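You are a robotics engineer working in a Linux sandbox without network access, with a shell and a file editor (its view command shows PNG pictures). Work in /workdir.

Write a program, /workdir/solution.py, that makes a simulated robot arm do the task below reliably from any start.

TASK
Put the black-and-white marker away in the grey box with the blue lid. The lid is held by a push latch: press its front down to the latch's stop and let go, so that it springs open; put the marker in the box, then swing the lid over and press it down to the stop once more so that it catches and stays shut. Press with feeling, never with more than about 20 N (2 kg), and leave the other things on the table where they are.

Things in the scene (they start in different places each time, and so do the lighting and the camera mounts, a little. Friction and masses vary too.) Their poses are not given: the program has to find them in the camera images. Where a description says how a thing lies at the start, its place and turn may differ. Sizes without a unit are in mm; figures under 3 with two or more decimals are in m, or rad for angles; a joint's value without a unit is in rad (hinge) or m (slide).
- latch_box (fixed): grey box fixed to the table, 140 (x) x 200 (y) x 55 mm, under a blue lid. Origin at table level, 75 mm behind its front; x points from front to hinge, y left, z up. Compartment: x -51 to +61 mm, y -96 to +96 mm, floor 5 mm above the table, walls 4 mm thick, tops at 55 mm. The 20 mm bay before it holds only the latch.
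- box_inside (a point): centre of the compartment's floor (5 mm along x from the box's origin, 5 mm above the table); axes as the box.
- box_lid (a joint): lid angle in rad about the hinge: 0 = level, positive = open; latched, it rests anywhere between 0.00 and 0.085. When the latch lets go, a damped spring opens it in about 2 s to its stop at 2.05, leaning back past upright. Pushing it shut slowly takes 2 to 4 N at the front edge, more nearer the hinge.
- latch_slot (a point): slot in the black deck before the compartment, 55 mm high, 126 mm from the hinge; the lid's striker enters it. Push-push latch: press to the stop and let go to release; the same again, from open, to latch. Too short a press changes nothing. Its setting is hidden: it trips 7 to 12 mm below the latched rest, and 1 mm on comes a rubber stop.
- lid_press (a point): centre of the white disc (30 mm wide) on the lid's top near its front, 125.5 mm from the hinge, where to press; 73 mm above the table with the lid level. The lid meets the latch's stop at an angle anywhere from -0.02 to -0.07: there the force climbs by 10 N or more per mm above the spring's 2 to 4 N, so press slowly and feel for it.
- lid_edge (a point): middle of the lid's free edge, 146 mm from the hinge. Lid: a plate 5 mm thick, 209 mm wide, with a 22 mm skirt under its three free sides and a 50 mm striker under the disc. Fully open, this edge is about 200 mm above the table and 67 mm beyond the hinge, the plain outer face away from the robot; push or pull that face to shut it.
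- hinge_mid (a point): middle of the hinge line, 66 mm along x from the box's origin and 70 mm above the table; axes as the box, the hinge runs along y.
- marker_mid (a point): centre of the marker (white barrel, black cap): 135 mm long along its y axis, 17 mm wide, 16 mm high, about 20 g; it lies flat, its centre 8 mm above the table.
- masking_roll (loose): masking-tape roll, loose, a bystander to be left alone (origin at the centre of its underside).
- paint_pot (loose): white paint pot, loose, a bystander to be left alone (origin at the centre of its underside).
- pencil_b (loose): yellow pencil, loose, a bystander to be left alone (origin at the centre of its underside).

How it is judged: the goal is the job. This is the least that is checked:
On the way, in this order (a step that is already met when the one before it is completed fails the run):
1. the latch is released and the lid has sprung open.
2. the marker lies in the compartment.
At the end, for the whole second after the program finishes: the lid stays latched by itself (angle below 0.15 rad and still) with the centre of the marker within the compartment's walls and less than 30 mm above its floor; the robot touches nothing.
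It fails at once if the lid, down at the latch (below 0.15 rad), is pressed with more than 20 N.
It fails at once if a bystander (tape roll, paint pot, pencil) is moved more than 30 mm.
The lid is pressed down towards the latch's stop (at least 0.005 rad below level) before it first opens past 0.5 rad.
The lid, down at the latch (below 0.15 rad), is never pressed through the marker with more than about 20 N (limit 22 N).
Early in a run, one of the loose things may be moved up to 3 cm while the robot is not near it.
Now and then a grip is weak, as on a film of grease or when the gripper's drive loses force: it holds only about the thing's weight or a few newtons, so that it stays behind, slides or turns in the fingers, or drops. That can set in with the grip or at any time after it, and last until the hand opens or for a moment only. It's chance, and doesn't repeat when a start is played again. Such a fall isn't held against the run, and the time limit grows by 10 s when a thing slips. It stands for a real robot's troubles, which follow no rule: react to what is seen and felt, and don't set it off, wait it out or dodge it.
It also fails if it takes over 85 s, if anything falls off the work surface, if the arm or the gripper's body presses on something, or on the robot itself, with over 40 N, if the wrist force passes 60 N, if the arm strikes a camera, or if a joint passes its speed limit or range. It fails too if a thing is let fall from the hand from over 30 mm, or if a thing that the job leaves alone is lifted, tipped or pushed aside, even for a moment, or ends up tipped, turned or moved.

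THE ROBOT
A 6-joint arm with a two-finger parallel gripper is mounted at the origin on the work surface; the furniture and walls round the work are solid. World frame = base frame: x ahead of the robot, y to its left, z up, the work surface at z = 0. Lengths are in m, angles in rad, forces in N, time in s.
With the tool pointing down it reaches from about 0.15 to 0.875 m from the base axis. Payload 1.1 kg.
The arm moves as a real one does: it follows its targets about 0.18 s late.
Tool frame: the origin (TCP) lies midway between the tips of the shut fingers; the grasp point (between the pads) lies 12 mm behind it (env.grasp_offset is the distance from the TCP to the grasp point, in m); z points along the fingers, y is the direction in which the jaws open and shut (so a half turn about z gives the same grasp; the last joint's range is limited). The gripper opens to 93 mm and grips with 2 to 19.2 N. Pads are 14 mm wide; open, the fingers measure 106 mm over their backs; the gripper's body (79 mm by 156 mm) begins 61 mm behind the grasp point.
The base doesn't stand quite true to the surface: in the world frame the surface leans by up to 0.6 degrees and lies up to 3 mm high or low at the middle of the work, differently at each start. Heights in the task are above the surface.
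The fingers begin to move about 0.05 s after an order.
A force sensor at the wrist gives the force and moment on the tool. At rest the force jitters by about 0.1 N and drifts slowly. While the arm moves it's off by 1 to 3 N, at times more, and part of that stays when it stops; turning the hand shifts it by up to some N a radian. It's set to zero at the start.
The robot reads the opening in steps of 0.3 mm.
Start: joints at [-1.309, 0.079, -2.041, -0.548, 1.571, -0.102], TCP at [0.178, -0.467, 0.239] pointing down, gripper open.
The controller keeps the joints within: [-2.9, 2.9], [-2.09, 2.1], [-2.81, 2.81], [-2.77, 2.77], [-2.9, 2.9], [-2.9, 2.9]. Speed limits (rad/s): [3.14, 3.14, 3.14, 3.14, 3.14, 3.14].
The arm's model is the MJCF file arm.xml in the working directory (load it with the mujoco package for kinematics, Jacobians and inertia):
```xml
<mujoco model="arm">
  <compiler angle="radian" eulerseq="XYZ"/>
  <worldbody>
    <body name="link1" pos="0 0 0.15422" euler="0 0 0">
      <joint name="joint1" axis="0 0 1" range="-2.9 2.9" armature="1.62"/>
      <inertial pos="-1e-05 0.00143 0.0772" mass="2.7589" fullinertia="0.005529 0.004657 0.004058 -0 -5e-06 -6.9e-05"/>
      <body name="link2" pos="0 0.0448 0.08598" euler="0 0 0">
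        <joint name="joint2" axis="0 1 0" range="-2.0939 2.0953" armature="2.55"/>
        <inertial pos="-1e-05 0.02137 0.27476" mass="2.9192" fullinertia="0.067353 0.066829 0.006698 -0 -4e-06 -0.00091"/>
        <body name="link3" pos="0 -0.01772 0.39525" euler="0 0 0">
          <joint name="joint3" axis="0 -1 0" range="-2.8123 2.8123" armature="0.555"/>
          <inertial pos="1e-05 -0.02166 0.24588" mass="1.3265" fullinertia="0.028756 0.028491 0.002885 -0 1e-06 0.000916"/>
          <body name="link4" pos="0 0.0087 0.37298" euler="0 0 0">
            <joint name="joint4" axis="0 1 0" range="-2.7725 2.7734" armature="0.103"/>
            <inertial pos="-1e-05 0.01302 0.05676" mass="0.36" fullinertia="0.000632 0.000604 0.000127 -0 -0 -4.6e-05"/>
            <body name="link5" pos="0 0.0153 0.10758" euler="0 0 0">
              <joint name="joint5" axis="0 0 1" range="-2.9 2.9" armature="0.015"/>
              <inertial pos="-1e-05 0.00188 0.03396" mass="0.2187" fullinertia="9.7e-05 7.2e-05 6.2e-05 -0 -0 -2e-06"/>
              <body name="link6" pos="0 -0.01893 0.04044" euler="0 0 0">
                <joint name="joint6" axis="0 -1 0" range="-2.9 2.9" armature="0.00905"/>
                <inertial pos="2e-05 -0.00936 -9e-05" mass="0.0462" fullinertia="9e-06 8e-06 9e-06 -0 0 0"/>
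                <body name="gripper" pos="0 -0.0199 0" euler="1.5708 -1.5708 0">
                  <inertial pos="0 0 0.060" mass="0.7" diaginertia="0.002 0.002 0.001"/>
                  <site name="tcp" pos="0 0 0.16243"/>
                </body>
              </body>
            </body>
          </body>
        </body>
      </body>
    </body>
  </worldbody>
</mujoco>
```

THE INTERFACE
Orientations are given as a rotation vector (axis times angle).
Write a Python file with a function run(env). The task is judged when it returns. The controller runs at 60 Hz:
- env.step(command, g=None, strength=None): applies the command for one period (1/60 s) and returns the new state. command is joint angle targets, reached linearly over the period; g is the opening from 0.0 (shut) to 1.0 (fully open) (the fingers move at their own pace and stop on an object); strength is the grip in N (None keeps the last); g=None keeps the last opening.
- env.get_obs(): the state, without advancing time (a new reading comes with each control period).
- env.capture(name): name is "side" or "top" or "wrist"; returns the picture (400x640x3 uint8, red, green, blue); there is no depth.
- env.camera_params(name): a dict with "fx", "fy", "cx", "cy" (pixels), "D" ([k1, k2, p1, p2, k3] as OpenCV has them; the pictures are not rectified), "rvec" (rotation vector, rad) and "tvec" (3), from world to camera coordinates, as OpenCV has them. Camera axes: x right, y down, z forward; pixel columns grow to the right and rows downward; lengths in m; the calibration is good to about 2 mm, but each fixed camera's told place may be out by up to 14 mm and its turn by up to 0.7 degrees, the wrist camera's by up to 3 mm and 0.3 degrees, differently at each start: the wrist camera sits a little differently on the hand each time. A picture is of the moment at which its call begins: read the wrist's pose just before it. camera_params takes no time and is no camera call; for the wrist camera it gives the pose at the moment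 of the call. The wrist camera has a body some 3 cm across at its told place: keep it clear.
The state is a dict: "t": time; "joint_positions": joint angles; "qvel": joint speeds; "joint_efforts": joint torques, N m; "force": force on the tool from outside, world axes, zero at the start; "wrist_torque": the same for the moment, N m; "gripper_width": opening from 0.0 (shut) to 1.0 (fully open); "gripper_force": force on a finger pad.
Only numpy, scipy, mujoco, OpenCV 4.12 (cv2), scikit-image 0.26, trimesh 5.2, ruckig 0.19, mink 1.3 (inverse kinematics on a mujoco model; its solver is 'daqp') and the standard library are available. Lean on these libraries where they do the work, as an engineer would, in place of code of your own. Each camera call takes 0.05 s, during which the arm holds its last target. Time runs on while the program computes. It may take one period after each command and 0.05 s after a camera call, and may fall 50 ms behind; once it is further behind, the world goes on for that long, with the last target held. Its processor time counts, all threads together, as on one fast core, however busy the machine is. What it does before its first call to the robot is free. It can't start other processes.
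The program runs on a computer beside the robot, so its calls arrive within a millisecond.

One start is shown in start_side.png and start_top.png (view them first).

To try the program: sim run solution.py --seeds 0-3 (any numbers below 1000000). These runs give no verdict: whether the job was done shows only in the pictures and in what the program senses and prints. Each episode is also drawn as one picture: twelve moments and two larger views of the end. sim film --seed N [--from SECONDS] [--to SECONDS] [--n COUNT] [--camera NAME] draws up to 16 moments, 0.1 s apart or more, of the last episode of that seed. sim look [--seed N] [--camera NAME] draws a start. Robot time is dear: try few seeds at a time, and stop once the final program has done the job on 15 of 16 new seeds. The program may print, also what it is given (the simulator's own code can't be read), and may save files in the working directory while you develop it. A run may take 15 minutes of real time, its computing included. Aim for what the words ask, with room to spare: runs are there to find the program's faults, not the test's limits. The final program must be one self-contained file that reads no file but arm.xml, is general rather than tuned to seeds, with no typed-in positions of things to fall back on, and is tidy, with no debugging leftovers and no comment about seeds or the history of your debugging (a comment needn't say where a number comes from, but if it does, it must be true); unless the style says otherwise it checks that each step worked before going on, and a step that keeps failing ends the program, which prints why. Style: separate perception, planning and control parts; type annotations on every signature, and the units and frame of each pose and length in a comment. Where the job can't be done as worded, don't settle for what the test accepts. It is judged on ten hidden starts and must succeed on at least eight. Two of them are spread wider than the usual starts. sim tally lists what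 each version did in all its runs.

View /workdir/start_side.png

View /workdir/start_top.png

```bash
cd /workdir; ls -la; cat arm.xml | head -5; sim --help; sim run --help; sim look --help; sim film --help; nproc; python -V
```

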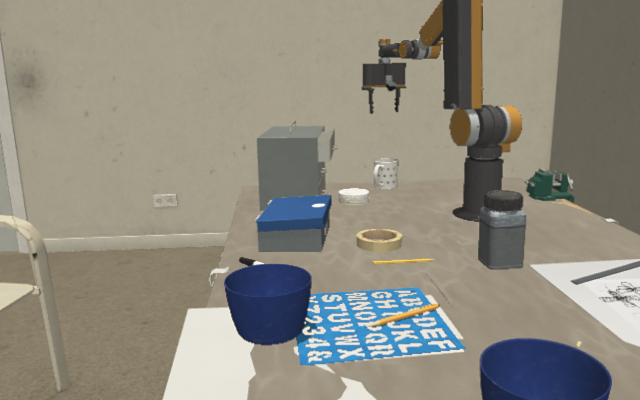

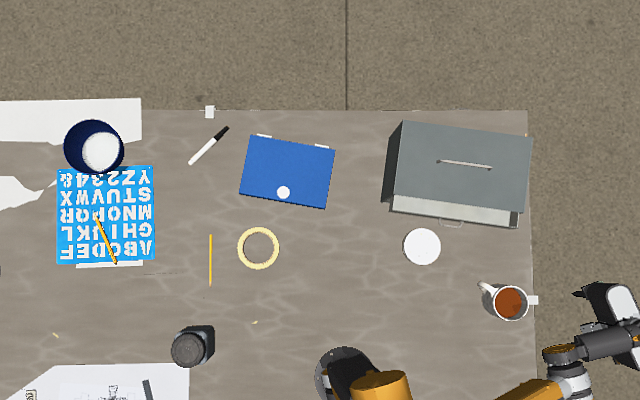

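```text
total 636
drwxr-xr-x  3 agent agent   4096 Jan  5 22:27 .
drwxr-xr-x 23 root  root    4096 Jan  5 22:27 ..
-rw-r--r--  1 agent agent   2072 Jan  1  1970 arm.xml
drwxr-xr-x  2 agent agent   4096 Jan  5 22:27 pics
-rw-r--r--  1 agent agent 267757 Jan  1  1970 start_side.png
-rw-r--r--  1 agent agent 363497 Jan  1  1970 start_top.png
<mujoco model="arm">
  <compiler angle="radian" eulerseq="XYZ"/>
  <worldbody>
    <body name="link1" pos="0 0 0.15422" euler="0 0 0">
      <joint name="joint1" axis="0 0 1" range="-2.9 2.9" armature="1.62"/>
usage: sim [-h] {run,look,film,tally} ...

positional arguments:
  {run,look,film,tally}

options:
  -h, --help            show this help message and exit
usage: sim run [-h] [--seeds SEEDS] [--film] program

positional arguments:
  program

options:
  -h, --help     show this help message and exit
  --seeds SEEDS
  --film
usage: sim look [-h] [--seed SEED] [--camera CAMERA]

options:
  -h, --help       show this help message and exit
  --seed SEED
  --camera CAMERA
usage: sim film [-h] [--seed SEED] [--from START] [--to STOP] [--n N]
                [--camera CAMERA]

options:
  -h, --help       show this help message and exit
  --seed SEED
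  --from START
  --to STOP
  --n N
  --camera CAMERA
4
Python 3.13.15
```

```bash
cd /workdir; for s in 0 1 2 3 4 5 6 7 8 9 10 11; do sim look --seed $s --camera top; done; sim look --seed 0 --camera wrist; sim look --seed 0; ls pics; sim tally
```

```text
picture: /workdir/pics/look_1.png
picture: /workdir/pics/look_2.png
picture: /workdir/pics/look_3.png
picture: /workdir/pics/look_4.png
picture: /workdir/pics/look_5.png
picture: /workdir/pics/look_6.png
picture: /workdir/pics/look_7.png
picture: /workdir/pics/look_8.png
picture: /workdir/pics/look_9.png
picture: /workdir/pics/look_10.png
picture: /workdir/pics/look_11.png
picture: /workdir/pics/look_12.png
picture: /workdir/pics/look_13.png
picture: /workdir/pics/look_14.png
look_1.png
look_10.png
look_11.png
look_12.png
look_13.png
look_14.png
look_2.png
look_3.png
look_4.png
look_5.png
look_6.png
look_7.png
look_8.png
look_9.png
no runs yet
```

```bash
cd /workdir; python -c "
import cv2,numpy as np
I=[cv2.imread(f'pics/look_{i}.png') for i in range(1,15)]
print([i.shape for i in I])
cv2.imwrite('m.png',np.vstack([np.hstack(I[3*r:3*r+3]) for r in range(4)]))"
```

View /workdir/m.png

View /workdir/pics/look_13.png

```text
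[(400, 640, 3), (400, 640, 3), (400, 640, 3), (400, 640, 3), (400, 640, 3), (400, 640, 3), (400, 640, 3), (400, 640, 3), (400, 640, 3), (400, 640, 3), (400, 640, 3), (400, 640, 3), (400, 640, 3), (400, 640, 3)]
```

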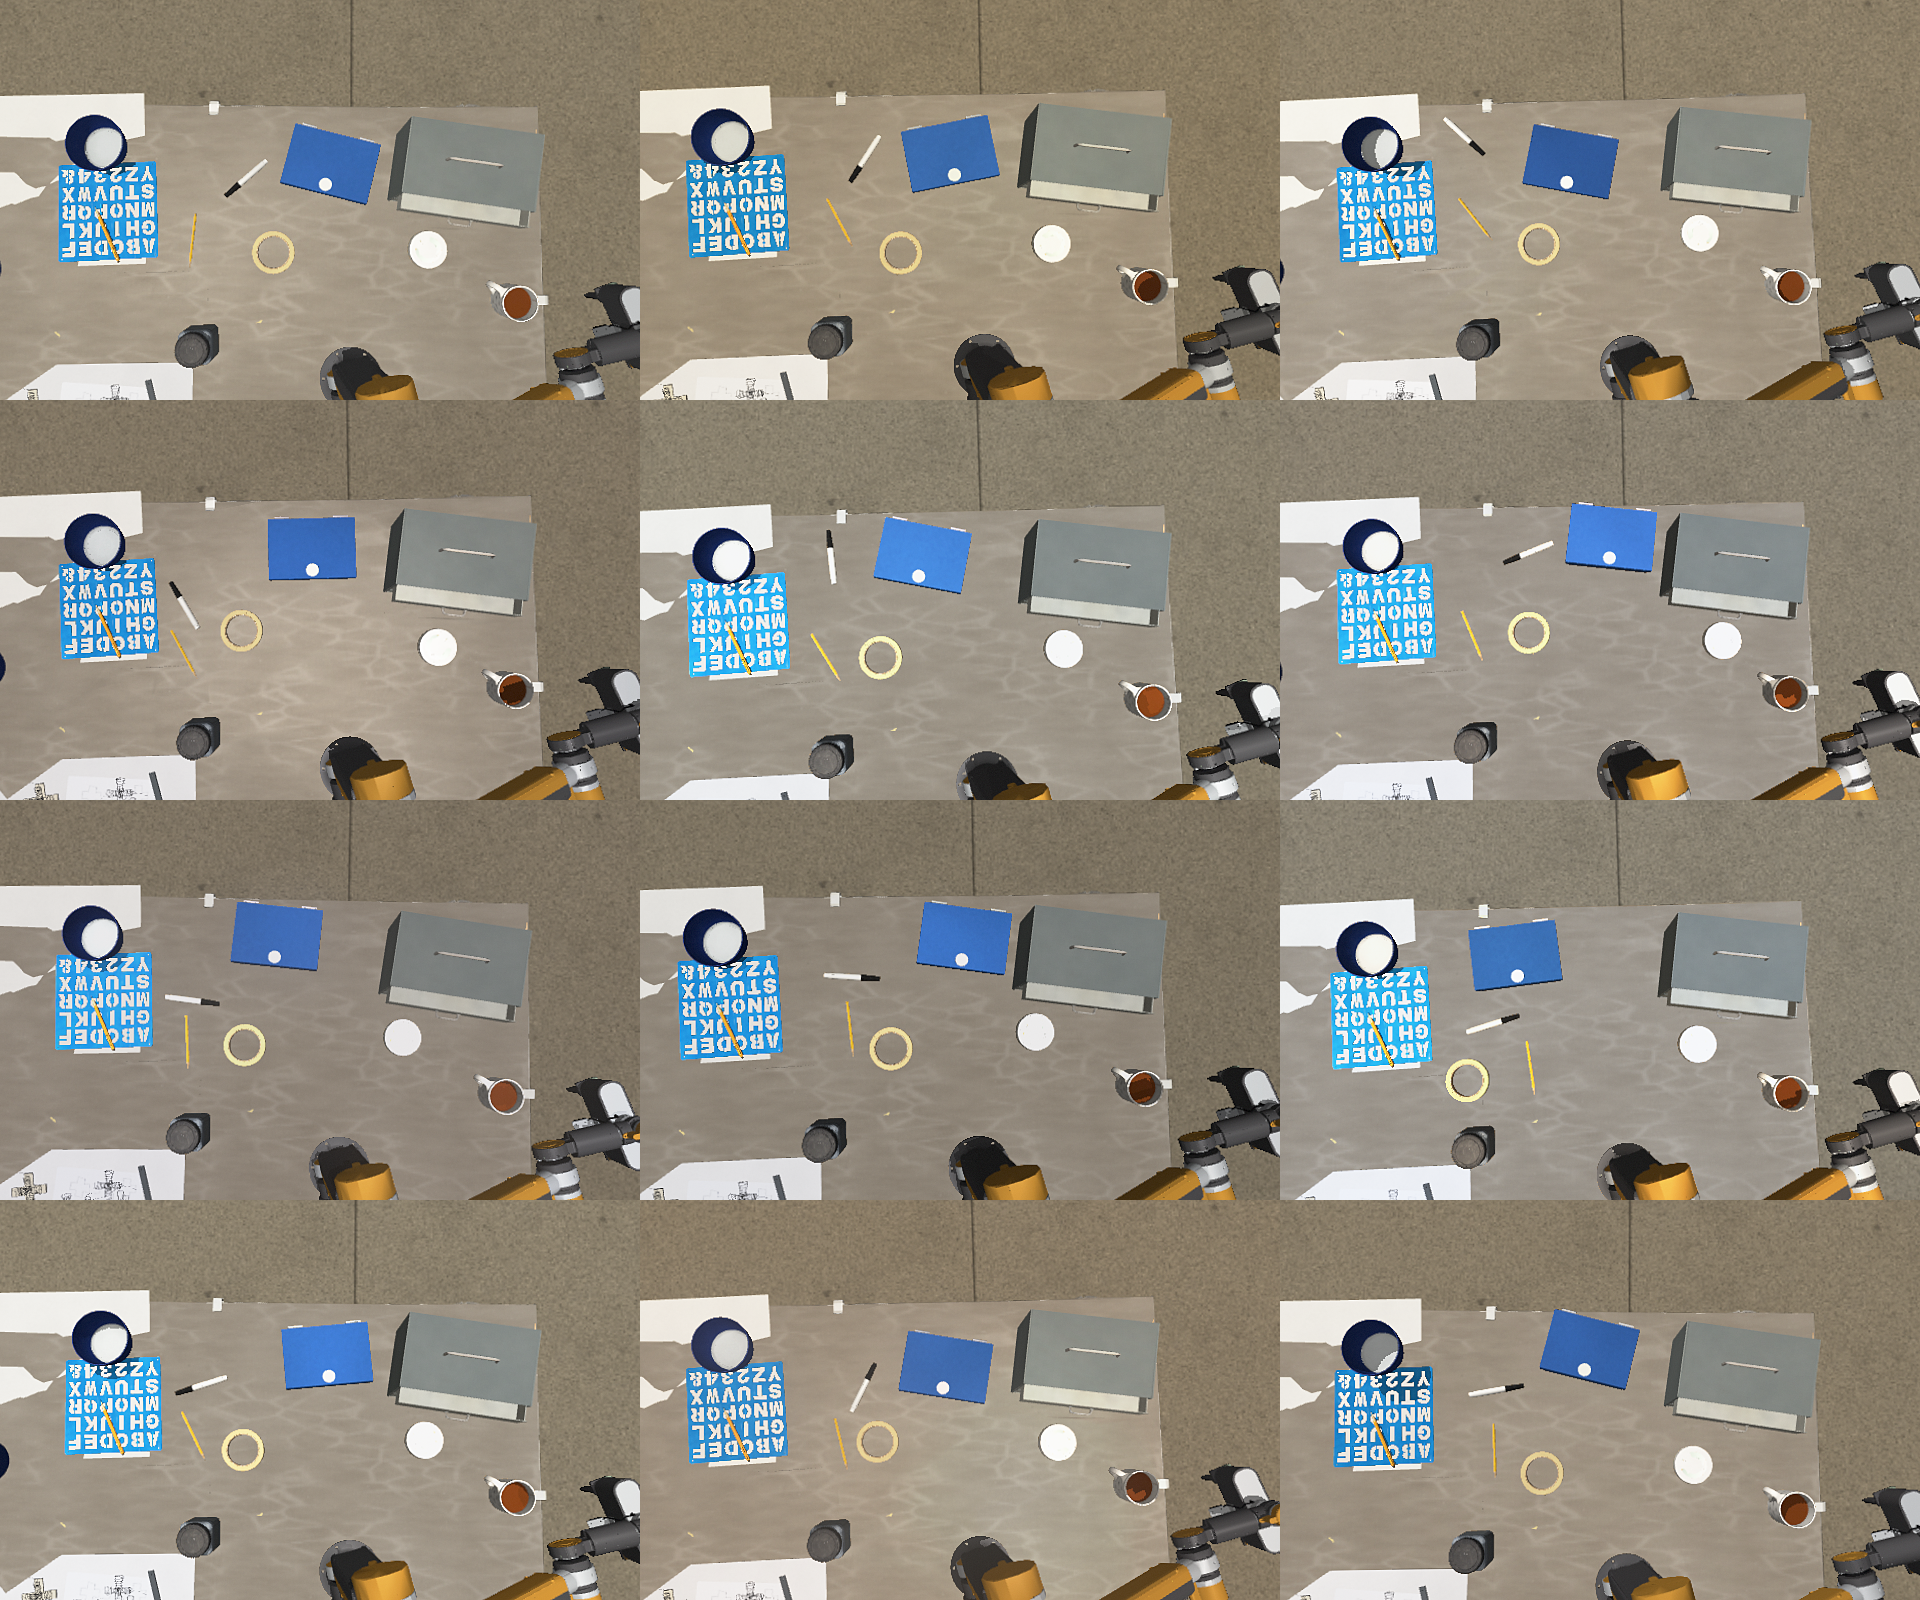

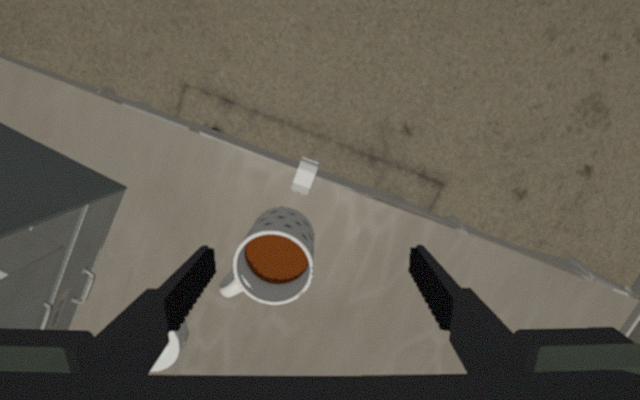

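```bash
cd /workdir; mkdir -p d; cat > p0.py <<'E'
import numpy as np, mujoco, cv2, pickle
from scipy.spatial.transform import Rotation as R
def run(env):
    np.set_printoptions(precision=4,suppress=True)
    m=mujoco.MjModel.from_xml_path('arm.xml');d=mujoco.MjData(m)
    o=env.get_obs();print(o, env.grasp_offset)
    d.qpos[:]=o['joint_positions'];mujoco.mj_kinematics(m,d)
    p=d.site_xpos[0];M=d.site_xmat[0].reshape(3,3);print(p,M); print(d.xpos)
    out={}
    for n in ['top','side','wrist']:
        c=env.camera_params(n);print(n,c)
        Rc=R.from_rotvec(c['rvec']).as_matrix();pc=-Rc.T@c['tvec'];print(pc,Rc.T)
        out[n]=(c,env.capture(n))
    print(M.T@(pc-p),M.T@Rc.T)
    pickle.dump(out,open('d/p0.pkl','wb'))
E
sim run p0.py --seeds 5
```

```text
seed 5: ran (1.45 s)
  peaks (forces smoothed over 0.04 s; joint_speed as a share of its limit): {'wrist_N': 0.03, 'joint_speed': 0.0}
  printed:
    {'t': 0.0, 'joint_positions': array([-1.3093,  0.0789, -2.0406, -0.5476,  1.5708, -0.1023]), 'qvel': array([ 0.0003, -0.0031,  0.    , -0.002 , -0.0004,  0.    ]), 'joint_efforts': array([ -0.0328, -12.3607,   9.5918,  -1.6678,  -0.0163,   0.0047]), 'force': array([0., 0., 0.]), 'wrist_torque': array([-0.0071, -0.0025, -0.0006]), 'gripper_force': 0.0, 'gripper_width': 0.9988079896907216} 0.0115
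    [ 0.1779 -0.4671  0.2383] [[ 0.3558 -0.9346 -0.0003]
     [-0.9346 -0.3558  0.001 ]
     [-0.0011 -0.0001 -1.    ]]
    [[ 0.      0.      0.    ]
     [ 0.      0.      0.1542]
     [ 0.0433  0.0116  0.2402]
     [ 0.0342 -0.0231  0.6342]
     [ 0.1249 -0.3283  0.4397]
     [ 0.1675 -0.4282  0.4396]
     [ 0.1779 -0.4673  0.4206]
     [ 0.1779 -0.4673  0.4007]]
    top {'fx': 561.269883084275, 'fy': 561.269883084275, 'cx': 305.358476037488, 'cy': 196.8420095475693, 'D': array([0.0702, 0.    , 0.    , 0.    , 0.    ]), 'rvec': array([ 2.1459, -2.2014,  0.0902]), 'tvec': array([0.1053, 0.4222, 1.3678])}
    [0.3026 0.0888 1.4003] [[-0.0252 -0.9958  0.0881]
     [-0.9997  0.0257  0.0041]
     [-0.0064 -0.088  -0.9961]]
    side {'fx': 550.7599421943323, 'fy': 550.7599421943323, 'cx': 323.2057411249638, 'cy': 206.5431992704126, 'D': array([-0.0495,  0.    ,  0.    ,  0.    ,  0.    ]), 'rvec': array([ 0.1258,  2.471 , -1.878 ]), 'tvec': array([0.4065, 0.0139, 1.4597])}
    [0.5169 1.363  0.4139] [[-0.9961  0.043  -0.0771]
     [ 0.0858  0.2659 -0.9602]
     [-0.0208 -0.963  -0.2686]]
    wrist {'fx': 319.640660365778, 'fy': 319.640660365778, 'cx': 321.91595258275305, 'cy': 196.92015101602934, 'D': array([-0.0306,  0.    ,  0.    ,  0.    ,  0.    ]), 'rvec': array([-0.5557,  3.0204,  0.391 ]), 'tvec': array([-0.0066,  0.4507,  0.5123])}
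    [ 0.1951 -0.5317  0.3807] [[-0.9346 -0.3443 -0.0899]
     [-0.3558  0.9037  0.2381]
     [-0.0007  0.2545 -0.9671]]
    [ 0.0663  0.0069 -0.1425] [[-0.     -0.9673 -0.2535]
     [ 1.      0.0001 -0.0006]
     [ 0.0006 -0.2535  0.9673]]
1 run
```

```bash
cd /workdir; python -c "
import cv2,numpy as np,pickle
o=pickle.load(open('d/p0.pkl','rb'))
a=cv2.resize(o['side'][1][20:340,200:540,::-1],None,fx=3,fy=3,interpolation=cv2.INTER_CUBIC)
b=cv2.resize(o['top'][1][60:380,200:560,::-1],None,fx=3,fy=3,interpolation=cv2.INTER_CUBIC)
cv2.imwrite('m.png',np.hstack([a,b]))"; python -c "
import mink,ruckig,inspect
print(inspect.signature(mink.solve_ik),inspect.signature(mink.FrameTask.__init__))"
```

View /workdir/m.png

```text
(configuration: mink.configuration.Configuration, tasks: Sequence[mink.tasks.task.BaseTask], dt: float, solver: str, damping: float = 1e-12, safety_break: bool = False, limits: Optional[Sequence[mink.limits.limit.Limit]] = None, constraints: Optional[Sequence[mink.tasks.task.Task]] = None, **kwargs) -> numpy.ndarray (self, frame_name: 'str | int', frame_type: 'str', position_cost: 'npt.ArrayLike', orientation_cost: 'npt.ArrayLike', gain: 'float' = 1.0, lm_damping: 'float' = 0.0)
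```

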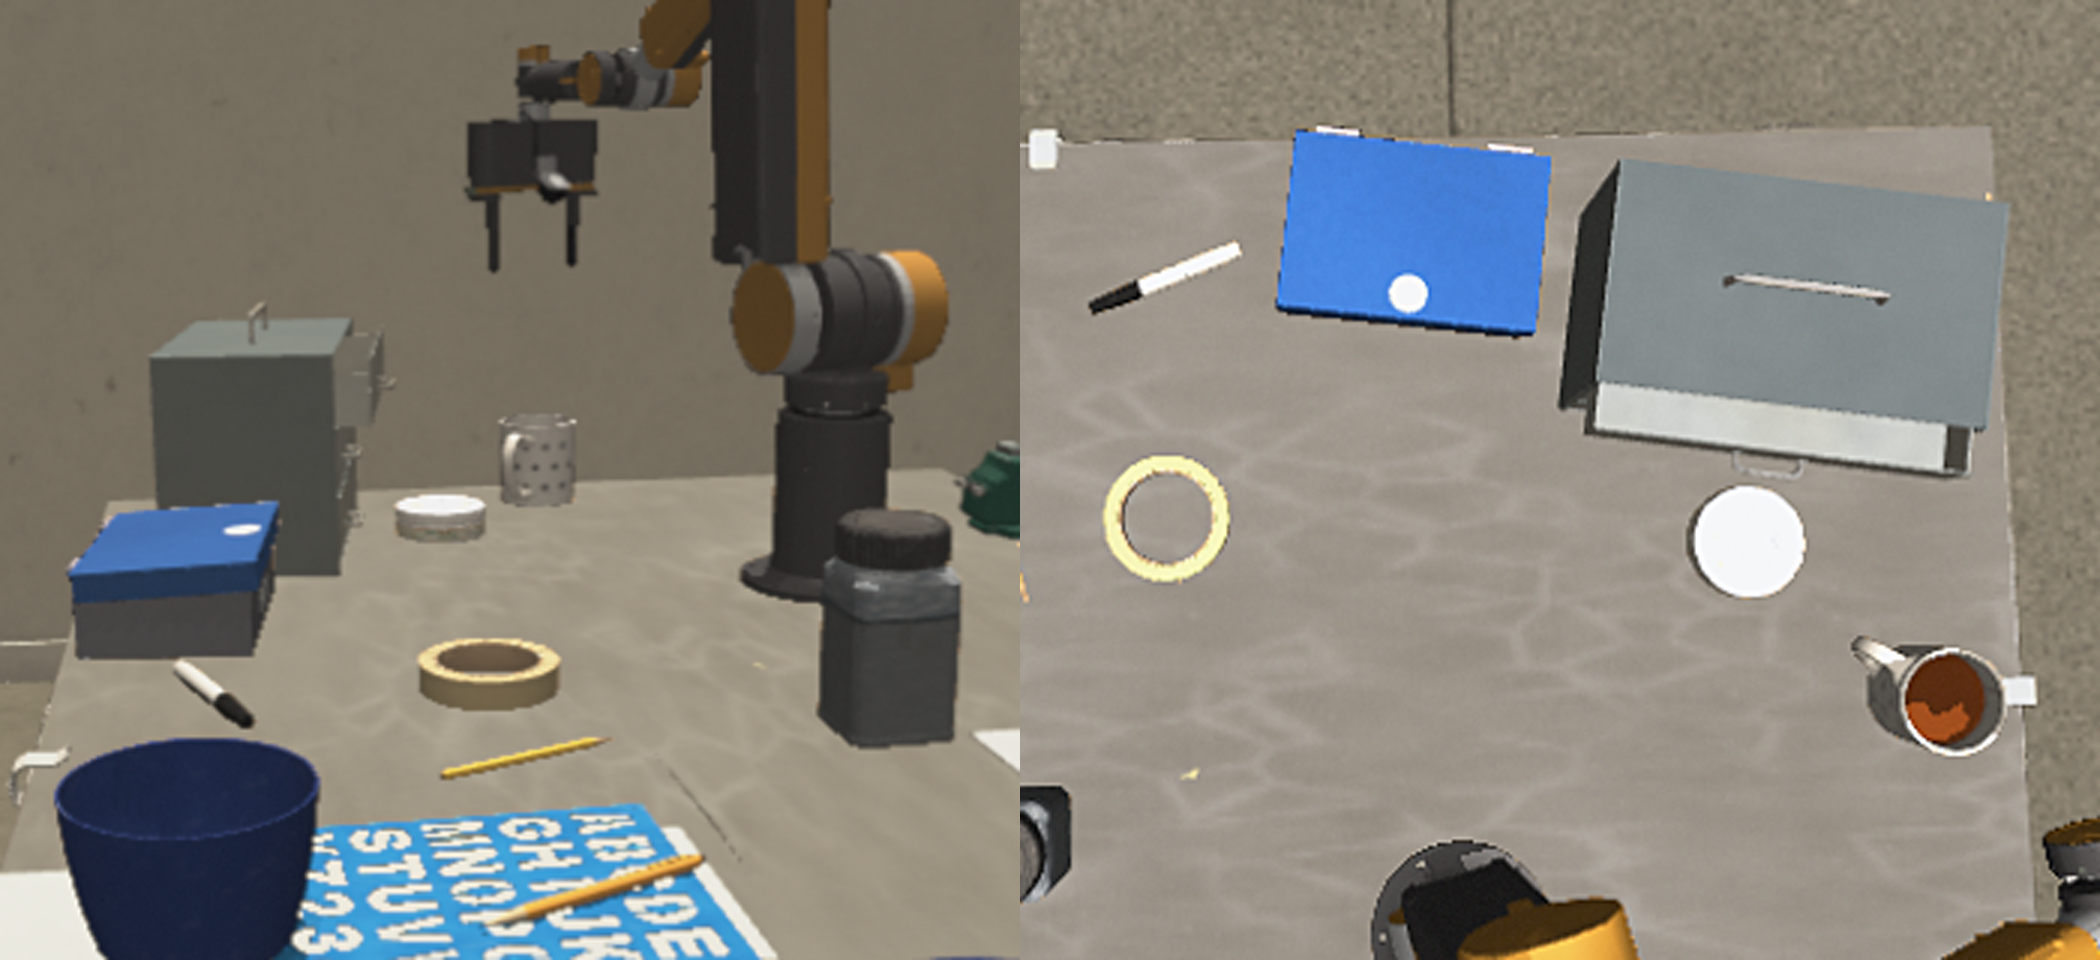

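```bash
cd /workdir; cat > tri.py <<'E'
import cv2,numpy as np,pickle
o=pickle.load(open('d/p0.pkl','rb'))
def ray(n,u):
    c=o[n][0];K=np.array([[c['fx'],0,c['cx']],[0,c['fy'],c['cy']],[0,0,1]]);R=cv2.Rodrigues(c['rvec'])[0]
    x=cv2.undistortPoints(np.array([[u]],float),K,c['D'])[0,0];d=R.T@np.r_[x,1];return -R.T@c['tvec'],d/np.linalg.norm(d)
def tri(s,t):
    A=0;b=0
    for p,d in (ray('side',(s[0]/3+200,s[1]/3+20)),ray('top',((t[0]-1020)/3+200,t[1]/3+60))):
        P=np.eye(3)-np.outer(d,d);A=A+P;b=b+P@p
    return np.linalg.solve(A,b).round(3)
print('tool',tri((152,356),(1620,160)),tri((335,356),(1598,382)),'handle',tri((252,315),(1730,278)))
print('disc',tri((242,530),(1408,293)),'bottle',tri((892,520),(1010,845)),'tape',tri((420,657),(1167,457)))
print('bowl',tri((57,792),(1020+(93-200)*3,(119-60)*3)), 'marker',tri((180,665),(1240,247)),tri((250,720),(1090,308)),tri((222,695),(1140,290)))
E
python tri.py
```

```text
tool [ 0.587 -0.116  0.197] [ 0.426 -0.095  0.195] handle [ 0.495 -0.186  0.222]
disc [0.514 0.035 0.072] bottle [0.095 0.343 0.139] tape [0.39  0.234 0.023]
bowl [0.615 0.591 0.085] marker [0.566 0.172 0.004] [0.517 0.298 0.006] [0.533 0.255 0.009]
```

```bash
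cd /workdir; cat > p1.py <<'E'
import numpy as np, mujoco, cv2, pickle, mink, ruckig
from scipy.spatial.transform import Rotation as Rot
cv2.setNumThreads(1)
DT=1/60
def rot(p): return Rot.from_euler('ZXY',p[3:6]).as_matrix()@np.diag([1.,-1,-1])
class View:
    def __init__(s,env,n):
        c=env.camera_params(n); s.im=env.capture(n)
        s.K=np.array([[c['fx'],0,c['cx']],[0,c['fy'],c['cy']],[0,0,1]]);s.D=c['D'];s.R=cv2.Rodrigues(c['rvec'])[0];s.o=-s.R.T@c['tvec']
        PICS.append((env.get_obs()['t'],n,c,s.im))
    def plane(s,px,z):
        x=cv2.undistortPoints(np.asarray(px,float).reshape(-1,1,2),s.K,s.D)[:,0];d=np.c_[x,np.ones(len(x))]@s.R
        return s.o+d*((z-s.o[2])/d[:,2:])
def lid(v):
    h=cv2.cvtColor(v.im,cv2.COLOR_RGB2HSV);m=cv2.inRange(h,(100,110,50),(122,255,255))
    cs,hi=cv2.findContours(m,cv2.RETR_CCOMP,cv2.CHAIN_APPROX_NONE)
    for c,k in zip(cs,hi[0]):
        if k[3]<0 or len(c)<12: continue
        dc,ds,_=cv2.minAreaRect(np.float32(v.plane(c,.078)[:,:2]))
        rc,rs,a=cv2.minAreaRect(np.float32(v.plane(cs[k[3]],.078)[:,:2]))
        if .024<min(ds) and max(ds)<.04 and abs(max(rs)-.209)<.02 and abs(min(rs)-.148)<.02:
            d=np.subtract(rc,dc);y0=np.arctan2(d[1],d[0]);y=y0+(np.radians(a)-y0+np.pi/4)%(np.pi/2)-np.pi/4
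            print('lid',dc,ds,rc,rs,y0,y);return np.array(dc),y
PICS=[];LOG=[]
def run(env):
    np.set_printoptions(precision=4,suppress=True)
    m=mujoco.MjModel.from_xml_path('arm.xml');cf=mink.Configuration(m);me=mink.Configuration(m)
    task=mink.FrameTask('tcp','site',1.,.3);lim=[mink.ConfigurationLimit(m)]
    S={'o':env.get_obs()};cf.update(S['o']['joint_positions'])
    T=cf.get_transform_frame_to_world('tcp','site');M=T.rotation().as_matrix()
    S['p']=np.r_[T.translation(),np.arctan2(M[1,0],M[0,0]),0,0];S['g']=0.
    def tick(p):
        task.set_target(mink.SE3.from_rotation_and_translation(mink.SO3.from_matrix(rot(p)),p[:3]))
        for _ in range(2): cf.integrate_inplace(mink.solve_ik(cf,[task],DT,'daqp',1e-6,limits=lim),DT)
        o=S['o']=env.step(cf.q,S['g'],19.);S['p']=p
        me.update(o['joint_positions']);S['x']=me.get_transform_frame_to_world('tcp','site').translation()
        LOG.append(np.r_[o['t'],p[:3],S['x'],o['force'],o['gripper_width'],o['gripper_force']])
    def follow(f,T,stop=None):
        n=int(T*60)
        for i in range(1,n+1):
            u=i/n;tick(f(u**3*(10-15*u+6*u*u)))
            if stop and stop(): print('stopped');return
    def go(p,T,stop=None):
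        a=S['p'];p=np.array(p,float);follow(lambda s:a+s*(p-a),T,stop)
    def hold(T):
        for _ in range(int(T*60)):tick(S['p'])
    def creep(v,F,zmin,f0):
        while S['o']['force'][2]-f0<F and S['p'][2]>zmin: tick(S['p']-[0,0,v*DT,0,0,0])
        print('creep',S['o']['t'],S['p'],S['x'],S['o']['force'],f0)
    try:
        d,y=lid(View(env,'top'))
        ex=np.array([np.cos(y),np.sin(y)])
        go(S['p']+[0,0,.05,0,0,0],.6)
        go([*(d-.05*ex),.27,y,0,0],2.2);go([*(d-.05*ex),.19,y,0,0],.7);hold(.4)
        d,y=lid(View(env,'wrist'));ex=np.array([np.cos(y),np.sin(y)]);o=d+.0595*ex
        B=lambda x,z,dy=0:np.array([*(o+x*ex),z,y+dy,0,0])
        go(B(-.0595,.1),1.2);hold(.5);View(env,'wrist');View(env,'side');f0=S['o']['force'][2]
        creep(.012,7,.079,f0);creep(.002,9,.058,f0);hold(.3)
        go(B(-.0595,.095),1.);go(B(-.12,.17),1.5);hold(1);View(env,'wrist');View(env,'top');View(env,'side')
        go(B(-.12,.25),.7)
        my=np.arctan2(.126,-.049)
        go([.5415+.05*.36,.235-.05*.93,.25,my,0,0],1.5);go([.5415+.05*.36,.235-.05*.93,.13,my,0,0],1);S['g']=.45;hold(.6);View(env,'wrist');View(env,'side')
    finally: pickle.dump((PICS,np.array(LOG)),open('d/p1.pkl','wb'))
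E
sim run p1.py --seeds 5
cat > show.py <<'E'
import sys,pickle,cv2,numpy as np
P,L=pickle.load(open(sys.argv[1],'rb'))[:2]
I=[]
for k,(t,n,c,im) in enumerate(P):
    im=im[:,:,::-1].copy();cv2.putText(im,f'{k} {n} {t:.1f}',(5,20),0,.6,(0,255,255),2);I.append(im)
if len(sys.argv)>2: I=[I[int(i)] for i in sys.argv[2:]]
while len(I)%3:I.append(I[0]*0)
cv2.imwrite('m.png',np.vstack([np.hstack(I[i:i+3]) for i in range(0,len(I),3)]))
E
python show.py d/p1.pkl; python -c "
import pickle,numpy as np
np.set_printoptions(precision=2,suppress=True,linewidth=150,threshold=99999)
P,L=pickle.load(open('d/p1.pkl','rb'));L[:,1:7]*=1000
print(L[(L[:,0]>5)&(L[:,0]<18)][::8])"; python -c "import matplotlib"
```

View /workdir/m.png

```text
seed 5: stopped at 4.00 s: the program stopped with an error, or used up its computing time (4.0 s)
  peaks (forces smoothed over 0.04 s; joint_speed as a share of its limit): {'wrist_N': 0.67, 'joint_speed': 0.4}
  printed:
    Traceback (most recent call last):
      File "/workdir/p1.py", line 55, in run
        d,y=lid(View(env,'wrist'));ex=np.array([np.cos(y),np.sin(y)]);o=d+.0595*ex
        ^^^
    TypeError: cannot unpack non-iterable NoneType object
    lid (0.5120020508766174, 0.035679519176483154) (0.03206869214773178, 0.03223346173763275) (0.5606296062469482, 0.029528915882110596) (0.20619148015975952, 0.14638911187648773) -0.12581580646476703 -0.13242555204613526
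seed 5 drawn, picture: /workdir/pics/film_2_5.png
1 run
[]
Traceback (most recent call last):
  File "<string>", line 1, in <module>
    import matplotlib
ModuleNotFoundError: No module named 'matplotlib'
```

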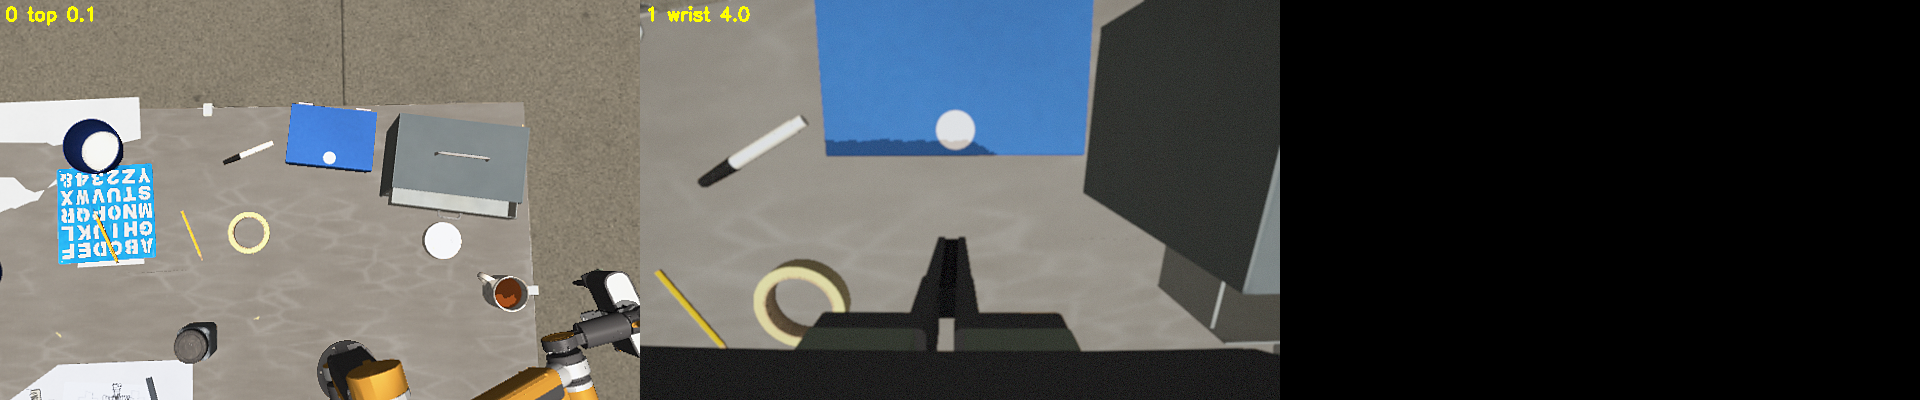

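```bash
cd /workdir; sed -i 's/go(\[\*(d-.05\*ex),.19,y,0,0\],.7)/go([*d,.23,y,0,0],.7)/' p1.py; sim run p1.py --seeds 5
python show.py d/p1.pkl; python -c "
import pickle,numpy as np
np.set_printoptions(precision=2,suppress=True,linewidth=150,threshold=99999)
P,L=pickle.load(open('d/p1.pkl','rb'));L[:,1:7]*=1000
print(L[(L[:,0]>4.5)&(L[:,0]<18)][::8])"
```

View /workdir/m.png

```text
seed 5: ran (24.12 s)
  peaks (forces smoothed over 0.04 s; joint_speed as a share of its limit): {'wrist_N': 13.01, 'joint_speed': 0.7}
  printed:
    lid (0.5120020508766174, 0.035679519176483154) (0.03206869214773178, 0.03223346173763275) (0.5606296062469482, 0.029528915882110596) (0.20619148015975952, 0.14638911187648773) -0.12581580646476703 -0.13242555204613526
    lid (0.5163108110427856, 0.03431978449225426) (0.032949045300483704, 0.033754315227270126) (0.567112386226654, 0.02777940034866333) (0.20565533638000488, 0.1414240449666977) -0.12803941173978825 -0.1319491125271206
    creep 7.55 [ 0.5163  0.0343  0.079  -0.1319  0.      0.    ] [0.5163 0.0343 0.081 ] [-0.3525 -0.3345 -0.0016] -0.34018546370407765
    creep 14.9667 [ 0.5163  0.0343  0.0642 -0.1319  0.      0.    ] [0.5164 0.0344 0.0651] [-6.7875  0.9705  8.9867] -0.34018546370407765
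seed 5 drawn, picture: /workdir/pics/film_3_5.png
1 run
[[  4.52 513.6   35.17 181.71 513.5   35.45 208.84  -0.55  -0.2    0.51   0.01   0.  ]
 [  4.65 514.49  34.89 154.89 514.34  35.22 187.45   0.57   0.36  -0.29   0.01   0.  ]
 [  4.78 515.32  34.63 130.01 515.14  34.94 161.97  -1.3   -0.9   -0.04   0.01   0.  ]
 [  4.92 515.93  34.44 111.62 515.68  34.68 137.03  -0.42   0.12  -0.99   0.01   0.  ]
 [  5.05 516.24  34.34 102.09 515.91  34.47 117.18  -0.43   0.42  -0.67   0.01   0.  ]
 [  5.18 516.31  34.32 100.   516.02  34.35 105.39   0.16  -0.71   0.18   0.01   0.  ]
 [  5.32 516.31  34.32 100.   516.33  34.32 101.45   0.09  -0.39  -0.19   0.01   0.  ]
 [  5.45 516.31  34.32 100.   516.55  34.32 100.78   0.19  -0.52  -0.37   0.01   0.  ]
 [  5.58 516.31  34.32 100.   516.51  34.32 100.5    0.31  -0.47  -0.31   0.01   0.  ]
 [  5.82 516.31  34.32  99.8  516.38  34.32 100.16  -0.02  -0.99   0.02   0.01   0.  ]
 [  5.95 516.31  34.32  98.2  516.41  34.32  99.83   0.03  -0.63  -0.02   0.01   0.  ]
 [  6.08 516.31  34.32  96.6  516.35  34.32  98.54   0.29  -0.46  -0.08   0.01   0.  ]
 [  6.22 516.31  34.32  95.   516.3   34.33  96.95  -0.21  -0.49   0.1    0.01   0.  ]
 [  6.35 516.31  34.32  93.4  516.3   34.33  95.37   0.11  -0.63  -0.09   0.01   0.  ]
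 [  6.48 516.31  34.32  91.8  516.31  34.33  93.79   0.15  -0.41   0.03   0.01   0.  ]
 [  6.62 516.31  34.32  90.2  516.31  34.33  92.2    0.02  -0.39  -0.29   0.01   0.  ]
 [  6.75 516.31  34.32  88.6  516.31  34.33  90.6    0.17  -1.     0.13   0.01   0.  ]
 [  6.88 516.31  34.32  87.   516.31  34.33  89.01  -0.04  -0.3   -0.24   0.01   0.  ]
 [  7.02 516.31  34.32  85.4  516.31  34.33  87.41   0.01  -0.38  -0.26   0.01   0.  ]
 [  7.15 516.31  34.32  83.8  516.32  34.32  85.81  -0.35  -0.44   0.04   0.01   0.  ]
 [  7.28 516.31  34.32  82.2  516.32  34.33  84.21  -0.28  -0.84  -0.04   0.01   0.  ]
 [  7.42 516.31  34.32  80.6  516.32  34.33  82.61  -0.35  -0.54   0.05   0.01   0.  ]
 [  7.55 516.31  34.32  79.   516.32  34.33  81.01  -0.35  -0.33  -0.     0.01   0.  ]
 [  7.68 516.31  34.32  78.73 516.27  34.33  79.54  -0.41  -0.46  -0.18   0.01   0.  ]
 [  7.82 516.31  34.32  78.47 516.29  34.33  78.89  -0.29  -0.45  -0.18   0.01   0.  ]
 [  7.95 516.31  34.32  78.2  516.35  34.33  78.65  -0.82  -0.39   0.76   0.01   0.42]
 [  8.08 516.31  34.32  77.93 516.36  34.33  78.45  -1.48  -0.52   1.82   0.01   0.87]
 [  8.22 516.31  34.32  77.67 516.35  34.33  78.18  -2.04  -0.45   2.27   0.01   1.15]
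 [  8.35 516.31  34.32  77.4  516.32  34.34  77.85  -1.78  -0.22   2.51   0.01   1.19]
 [  8.48 516.31  34.32  77.13 516.3   34.34  77.51  -1.93  -0.21   2.55   0.01   1.2 ]
 [  8.62 516.31  34.32  76.87 516.28  34.34  77.2   -1.86   0.11   2.41   0.01   1.2 ]
 [  8.75 516.31  34.32  76.6  516.26  34.34  76.9   -1.73  -0.15   2.61   0.01   1.2 ]
 [  8.88 516.31  34.32  76.33 516.24  34.35  76.62  -2.18  -0.06   2.85   0.01   1.21]
 [  9.02 516.31  34.32  76.07 516.23  34.35  76.34  -2.43  -0.11   2.6    0.01   1.21]
 [  9.15 516.31  34.32  75.8  516.21  34.35  76.06  -2.42   0.03   2.87   0.01   1.21]
 [  9.28 516.31  34.32  75.53 516.2   34.36  75.79  -2.48   0.03   2.75   0.01   1.21]
 [  9.42 516.31  34.32  75.27 516.19  34.36  75.51  -2.39   0.17   2.98   0.01   1.21]
 [  9.55 516.31  34.32  75.   516.19  34.36  75.24  -2.89   0.13   2.76   0.01   1.21]
 [  9.68 516.31  34.32  74.73 516.26  34.35  75.03  -2.48  -0.16   2.91   0.01   1.22]
 [  9.82 516.31  34.32  74.47 516.26  34.35  74.76  -2.9    0.04   2.74   0.01   1.23]
 [  9.95 516.31  34.32  74.2  516.34  34.34  74.55  -2.47  -0.04   2.78   0.01   1.22]
 [ 10.08 516.31  34.32  73.93 516.34  34.34  74.28  -2.66  -0.17   2.57   0.01   1.22]
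 [ 10.22 516.31  34.32  73.67 516.41  34.33  74.07  -2.37  -0.09   2.67   0.01   1.23]
 [ 10.35 516.31  34.32  73.4  516.38  34.34  73.8   -2.22   0.17   2.62   0.01   1.23]
 [ 10.48 516.31  34.32  73.13 516.37  34.34  73.51  -2.15   0.1    2.45   0.01   1.23]
 [ 10.62 516.31  34.32  72.87 516.35  34.34  73.23  -2.06   0.31   2.4    0.01   1.23]
 [ 10.75 516.31  34.32  72.6  516.34  34.35  72.95  -2.13   0.14   2.68   0.01   1.24]
 [ 10.88 516.31  34.32  72.33 516.32  34.35  72.68  -2.38  -0.01   2.86   0.01   1.24]
 [ 11.02 516.31  34.32  72.07 516.31  34.35  72.4   -2.48   0.18   2.65   0.01   1.25]
 [ 11.15 516.31  34.32  71.8  516.3   34.36  72.12  -2.22   0.27   2.44   0.01   1.25]
 [ 11.28 516.31  34.32  71.53 516.28  34.36  71.85  -2.46   0.34   2.5    0.01   1.26]
 [ 11.42 516.31  34.32  71.27 516.27  34.36  71.57  -2.2    0.57   2.62   0.01   1.27]
 [ 11.55 516.31  34.32  71.   516.26  34.37  71.3   -2.41   0.32   2.55   0.01   1.28]
 [ 11.68 516.31  34.32  70.73 516.26  34.37  71.03  -2.54   0.4    2.77   0.01   1.29]
 [ 11.82 516.31  34.32  70.47 516.25  34.37  70.76  -2.91   0.3    2.64   0.01   1.3 ]
 [ 11.95 516.31  34.32  70.2  516.25  34.37  70.49  -2.99   0.5    2.47   0.01   1.31]
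 [ 12.08 516.31  34.32  69.93 516.25  34.37  70.22  -2.88   0.74   2.63   0.01   1.32]
 [ 12.22 516.31  34.32  69.67 516.25  34.37  69.96  -2.75   0.7    2.75   0.01   1.34]
 [ 12.35 516.31  34.32  69.4  516.3   34.34  69.73  -2.7    0.69   2.55   0.01   1.31]
 [ 12.48 516.31  34.32  69.13 516.32  34.34  69.49  -2.82   0.7    2.61   0.01   1.35]
 [ 12.62 516.31  34.32  68.87 516.33  34.34  69.21  -2.91   0.52   2.78   0.01   1.36]
 [ 12.75 516.31  34.32  68.6  516.33  34.34  68.94  -3.02   0.6    2.74   0.01   1.36]
 [ 12.88 516.31  34.32  68.33 516.33  34.34  68.69  -3.14   0.58   2.91   0.01   1.36]
 [ 13.02 516.31  34.32  68.07 516.34  34.34  68.42  -2.91   0.44   2.79   0.01   1.37]
 [ 13.15 516.31  34.32  67.8  516.34  34.34  68.16  -3.1    0.65   2.68   0.01   1.37]
 [ 13.28 516.31  34.32  67.53 516.34  34.34  67.89  -2.65   0.47   2.53   0.01   1.36]
 [ 13.42 516.31  34.32  67.27 516.34  34.34  67.62  -2.71   0.42   2.63   0.01   1.34]
 [ 13.55 516.31  34.32  67.   516.34  34.34  67.35  -2.72   0.58   2.48   0.01   1.32]
 [ 13.68 516.31  34.32  66.73 516.35  34.34  67.09  -2.48   0.38   2.5    0.01   1.3 ]
 [ 13.82 516.31  34.32  66.47 516.35  34.34  66.82  -2.39   0.55   2.42   0.01   1.28]
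 [ 13.95 516.31  34.32  66.2  516.35  34.34  66.55  -2.22   0.45   2.48   0.01   1.27]
 [ 14.08 516.31  34.32  65.93 516.36  34.34  66.31  -2.37   0.48   2.46   0.01   1.32]
 [ 14.22 516.31  34.32  65.67 516.36  34.35  66.04  -2.49   0.57   2.69   0.01   1.32]
 [ 14.35 516.31  34.32  65.4  516.36  34.34  65.78  -2.15   0.74   2.35   0.01   1.33]
 [ 14.48 516.31  34.32  65.13 516.37  34.35  65.52  -2.4    0.57   3.01   0.01   1.54]
 [ 14.62 516.31  34.32  64.87 516.39  34.35  65.36  -3.42   0.76   4.36   0.01   2.23]
 [ 14.75 516.31  34.32  64.6  516.41  34.36  65.22  -4.81   0.81   6.13   0.01   3.18]
 [ 14.88 516.31  34.32  64.33 516.43  34.36  65.12  -6.     0.86   7.89   0.01   4.01]
 [ 15.02 516.31  34.32  64.17 516.44  34.36  65.03  -7.34   0.99   9.85   0.01   4.89]
 [ 15.15 516.31  34.32  64.17 516.45  34.36  64.98  -7.86   0.94  10.34   0.01   5.29]
 [ 15.28 516.31  34.32  64.17 516.45  34.36  64.97  -8.09   1.04  10.7    0.01   5.36]
 [ 15.42 516.31  34.32  64.99 516.45  34.36  64.98  -8.01   0.94  10.39   0.01   5.37]
 [ 15.55 516.31  34.32  68.54 516.41  34.36  65.    -5.71   0.97   9.3    0.01   4.78]
 [ 15.68 516.31  34.32  74.85 516.12  34.26  66.76   1.28   0.64   1.75   0.01   1.07]
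 [ 15.82 516.31  34.32  82.45 516.1   34.15  72.56   1.59   0.13   1.36   0.01   0.84]
 [ 15.95 516.31  34.32  89.27 516.34  33.95  80.27   1.14  -0.12   1.05   0.01   0.77]
 [ 16.08 516.31  34.32  93.58 516.56  33.85  87.43   2.1   -0.82   1.66   0.01   0.78]
 [ 16.22 516.31  34.32  94.96 516.6   33.84  92.31   2.15  -0.95   1.27   0.01   0.83]
 [ 16.35 516.22  34.33  95.12 516.57  33.85  94.42   2.16  -1.13   1.54   0.01   0.9 ]
 [ 16.48 514.87  34.51  96.8  516.35  33.92  95.04   2.5   -1.22   1.3    0.01   0.89]
 [ 16.62 511.11  35.01 101.5  515.76  34.05  97.03   2.18  -0.59   0.95   0.01   0.83]
 [ 16.75 504.69  35.86 109.53 511.92  34.31 100.78   1.54  -1.02   1.35   0.01   0.75]
 [ 16.88 496.11  37.   120.26 505.87  35.27 107.9    2.05  -0.8    0.35   0.01   0.66]
 [ 17.02 486.32  38.3  132.5  497.56  36.62 117.69   1.    -0.16   1.49   0.01   0.37]
 [ 17.15 476.54  39.6  144.74 487.73  37.99 128.88   0.87  -0.93   0.16   0.01   0.  ]
 [ 17.28 467.95  40.74 155.47 478.25  39.29 140.99   0.07  -0.6    0.79   0.01   0.  ]
 [ 17.42 461.54  41.59 163.5  469.62  40.45 152.02  -0.47  -0.38   0.54   0.01   0.  ]
 [ 17.55 457.78  42.09 168.2  463.14  41.36 160.87  -0.45  -0.91   0.79   0.01   0.  ]
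 [ 17.68 456.43  42.27 169.88 459.04  41.93 166.47  -0.53  -0.58  -0.5    0.01   0.  ]
 [ 17.82 456.34  42.28 170.   457.07  42.19 168.93  -0.29  -0.5   -0.22   0.01   0.  ]
 [ 17.95 456.34  42.28 170.   456.44  42.26 169.52   0.21  -0.65  -0.24   0.01   0.  ]]
```

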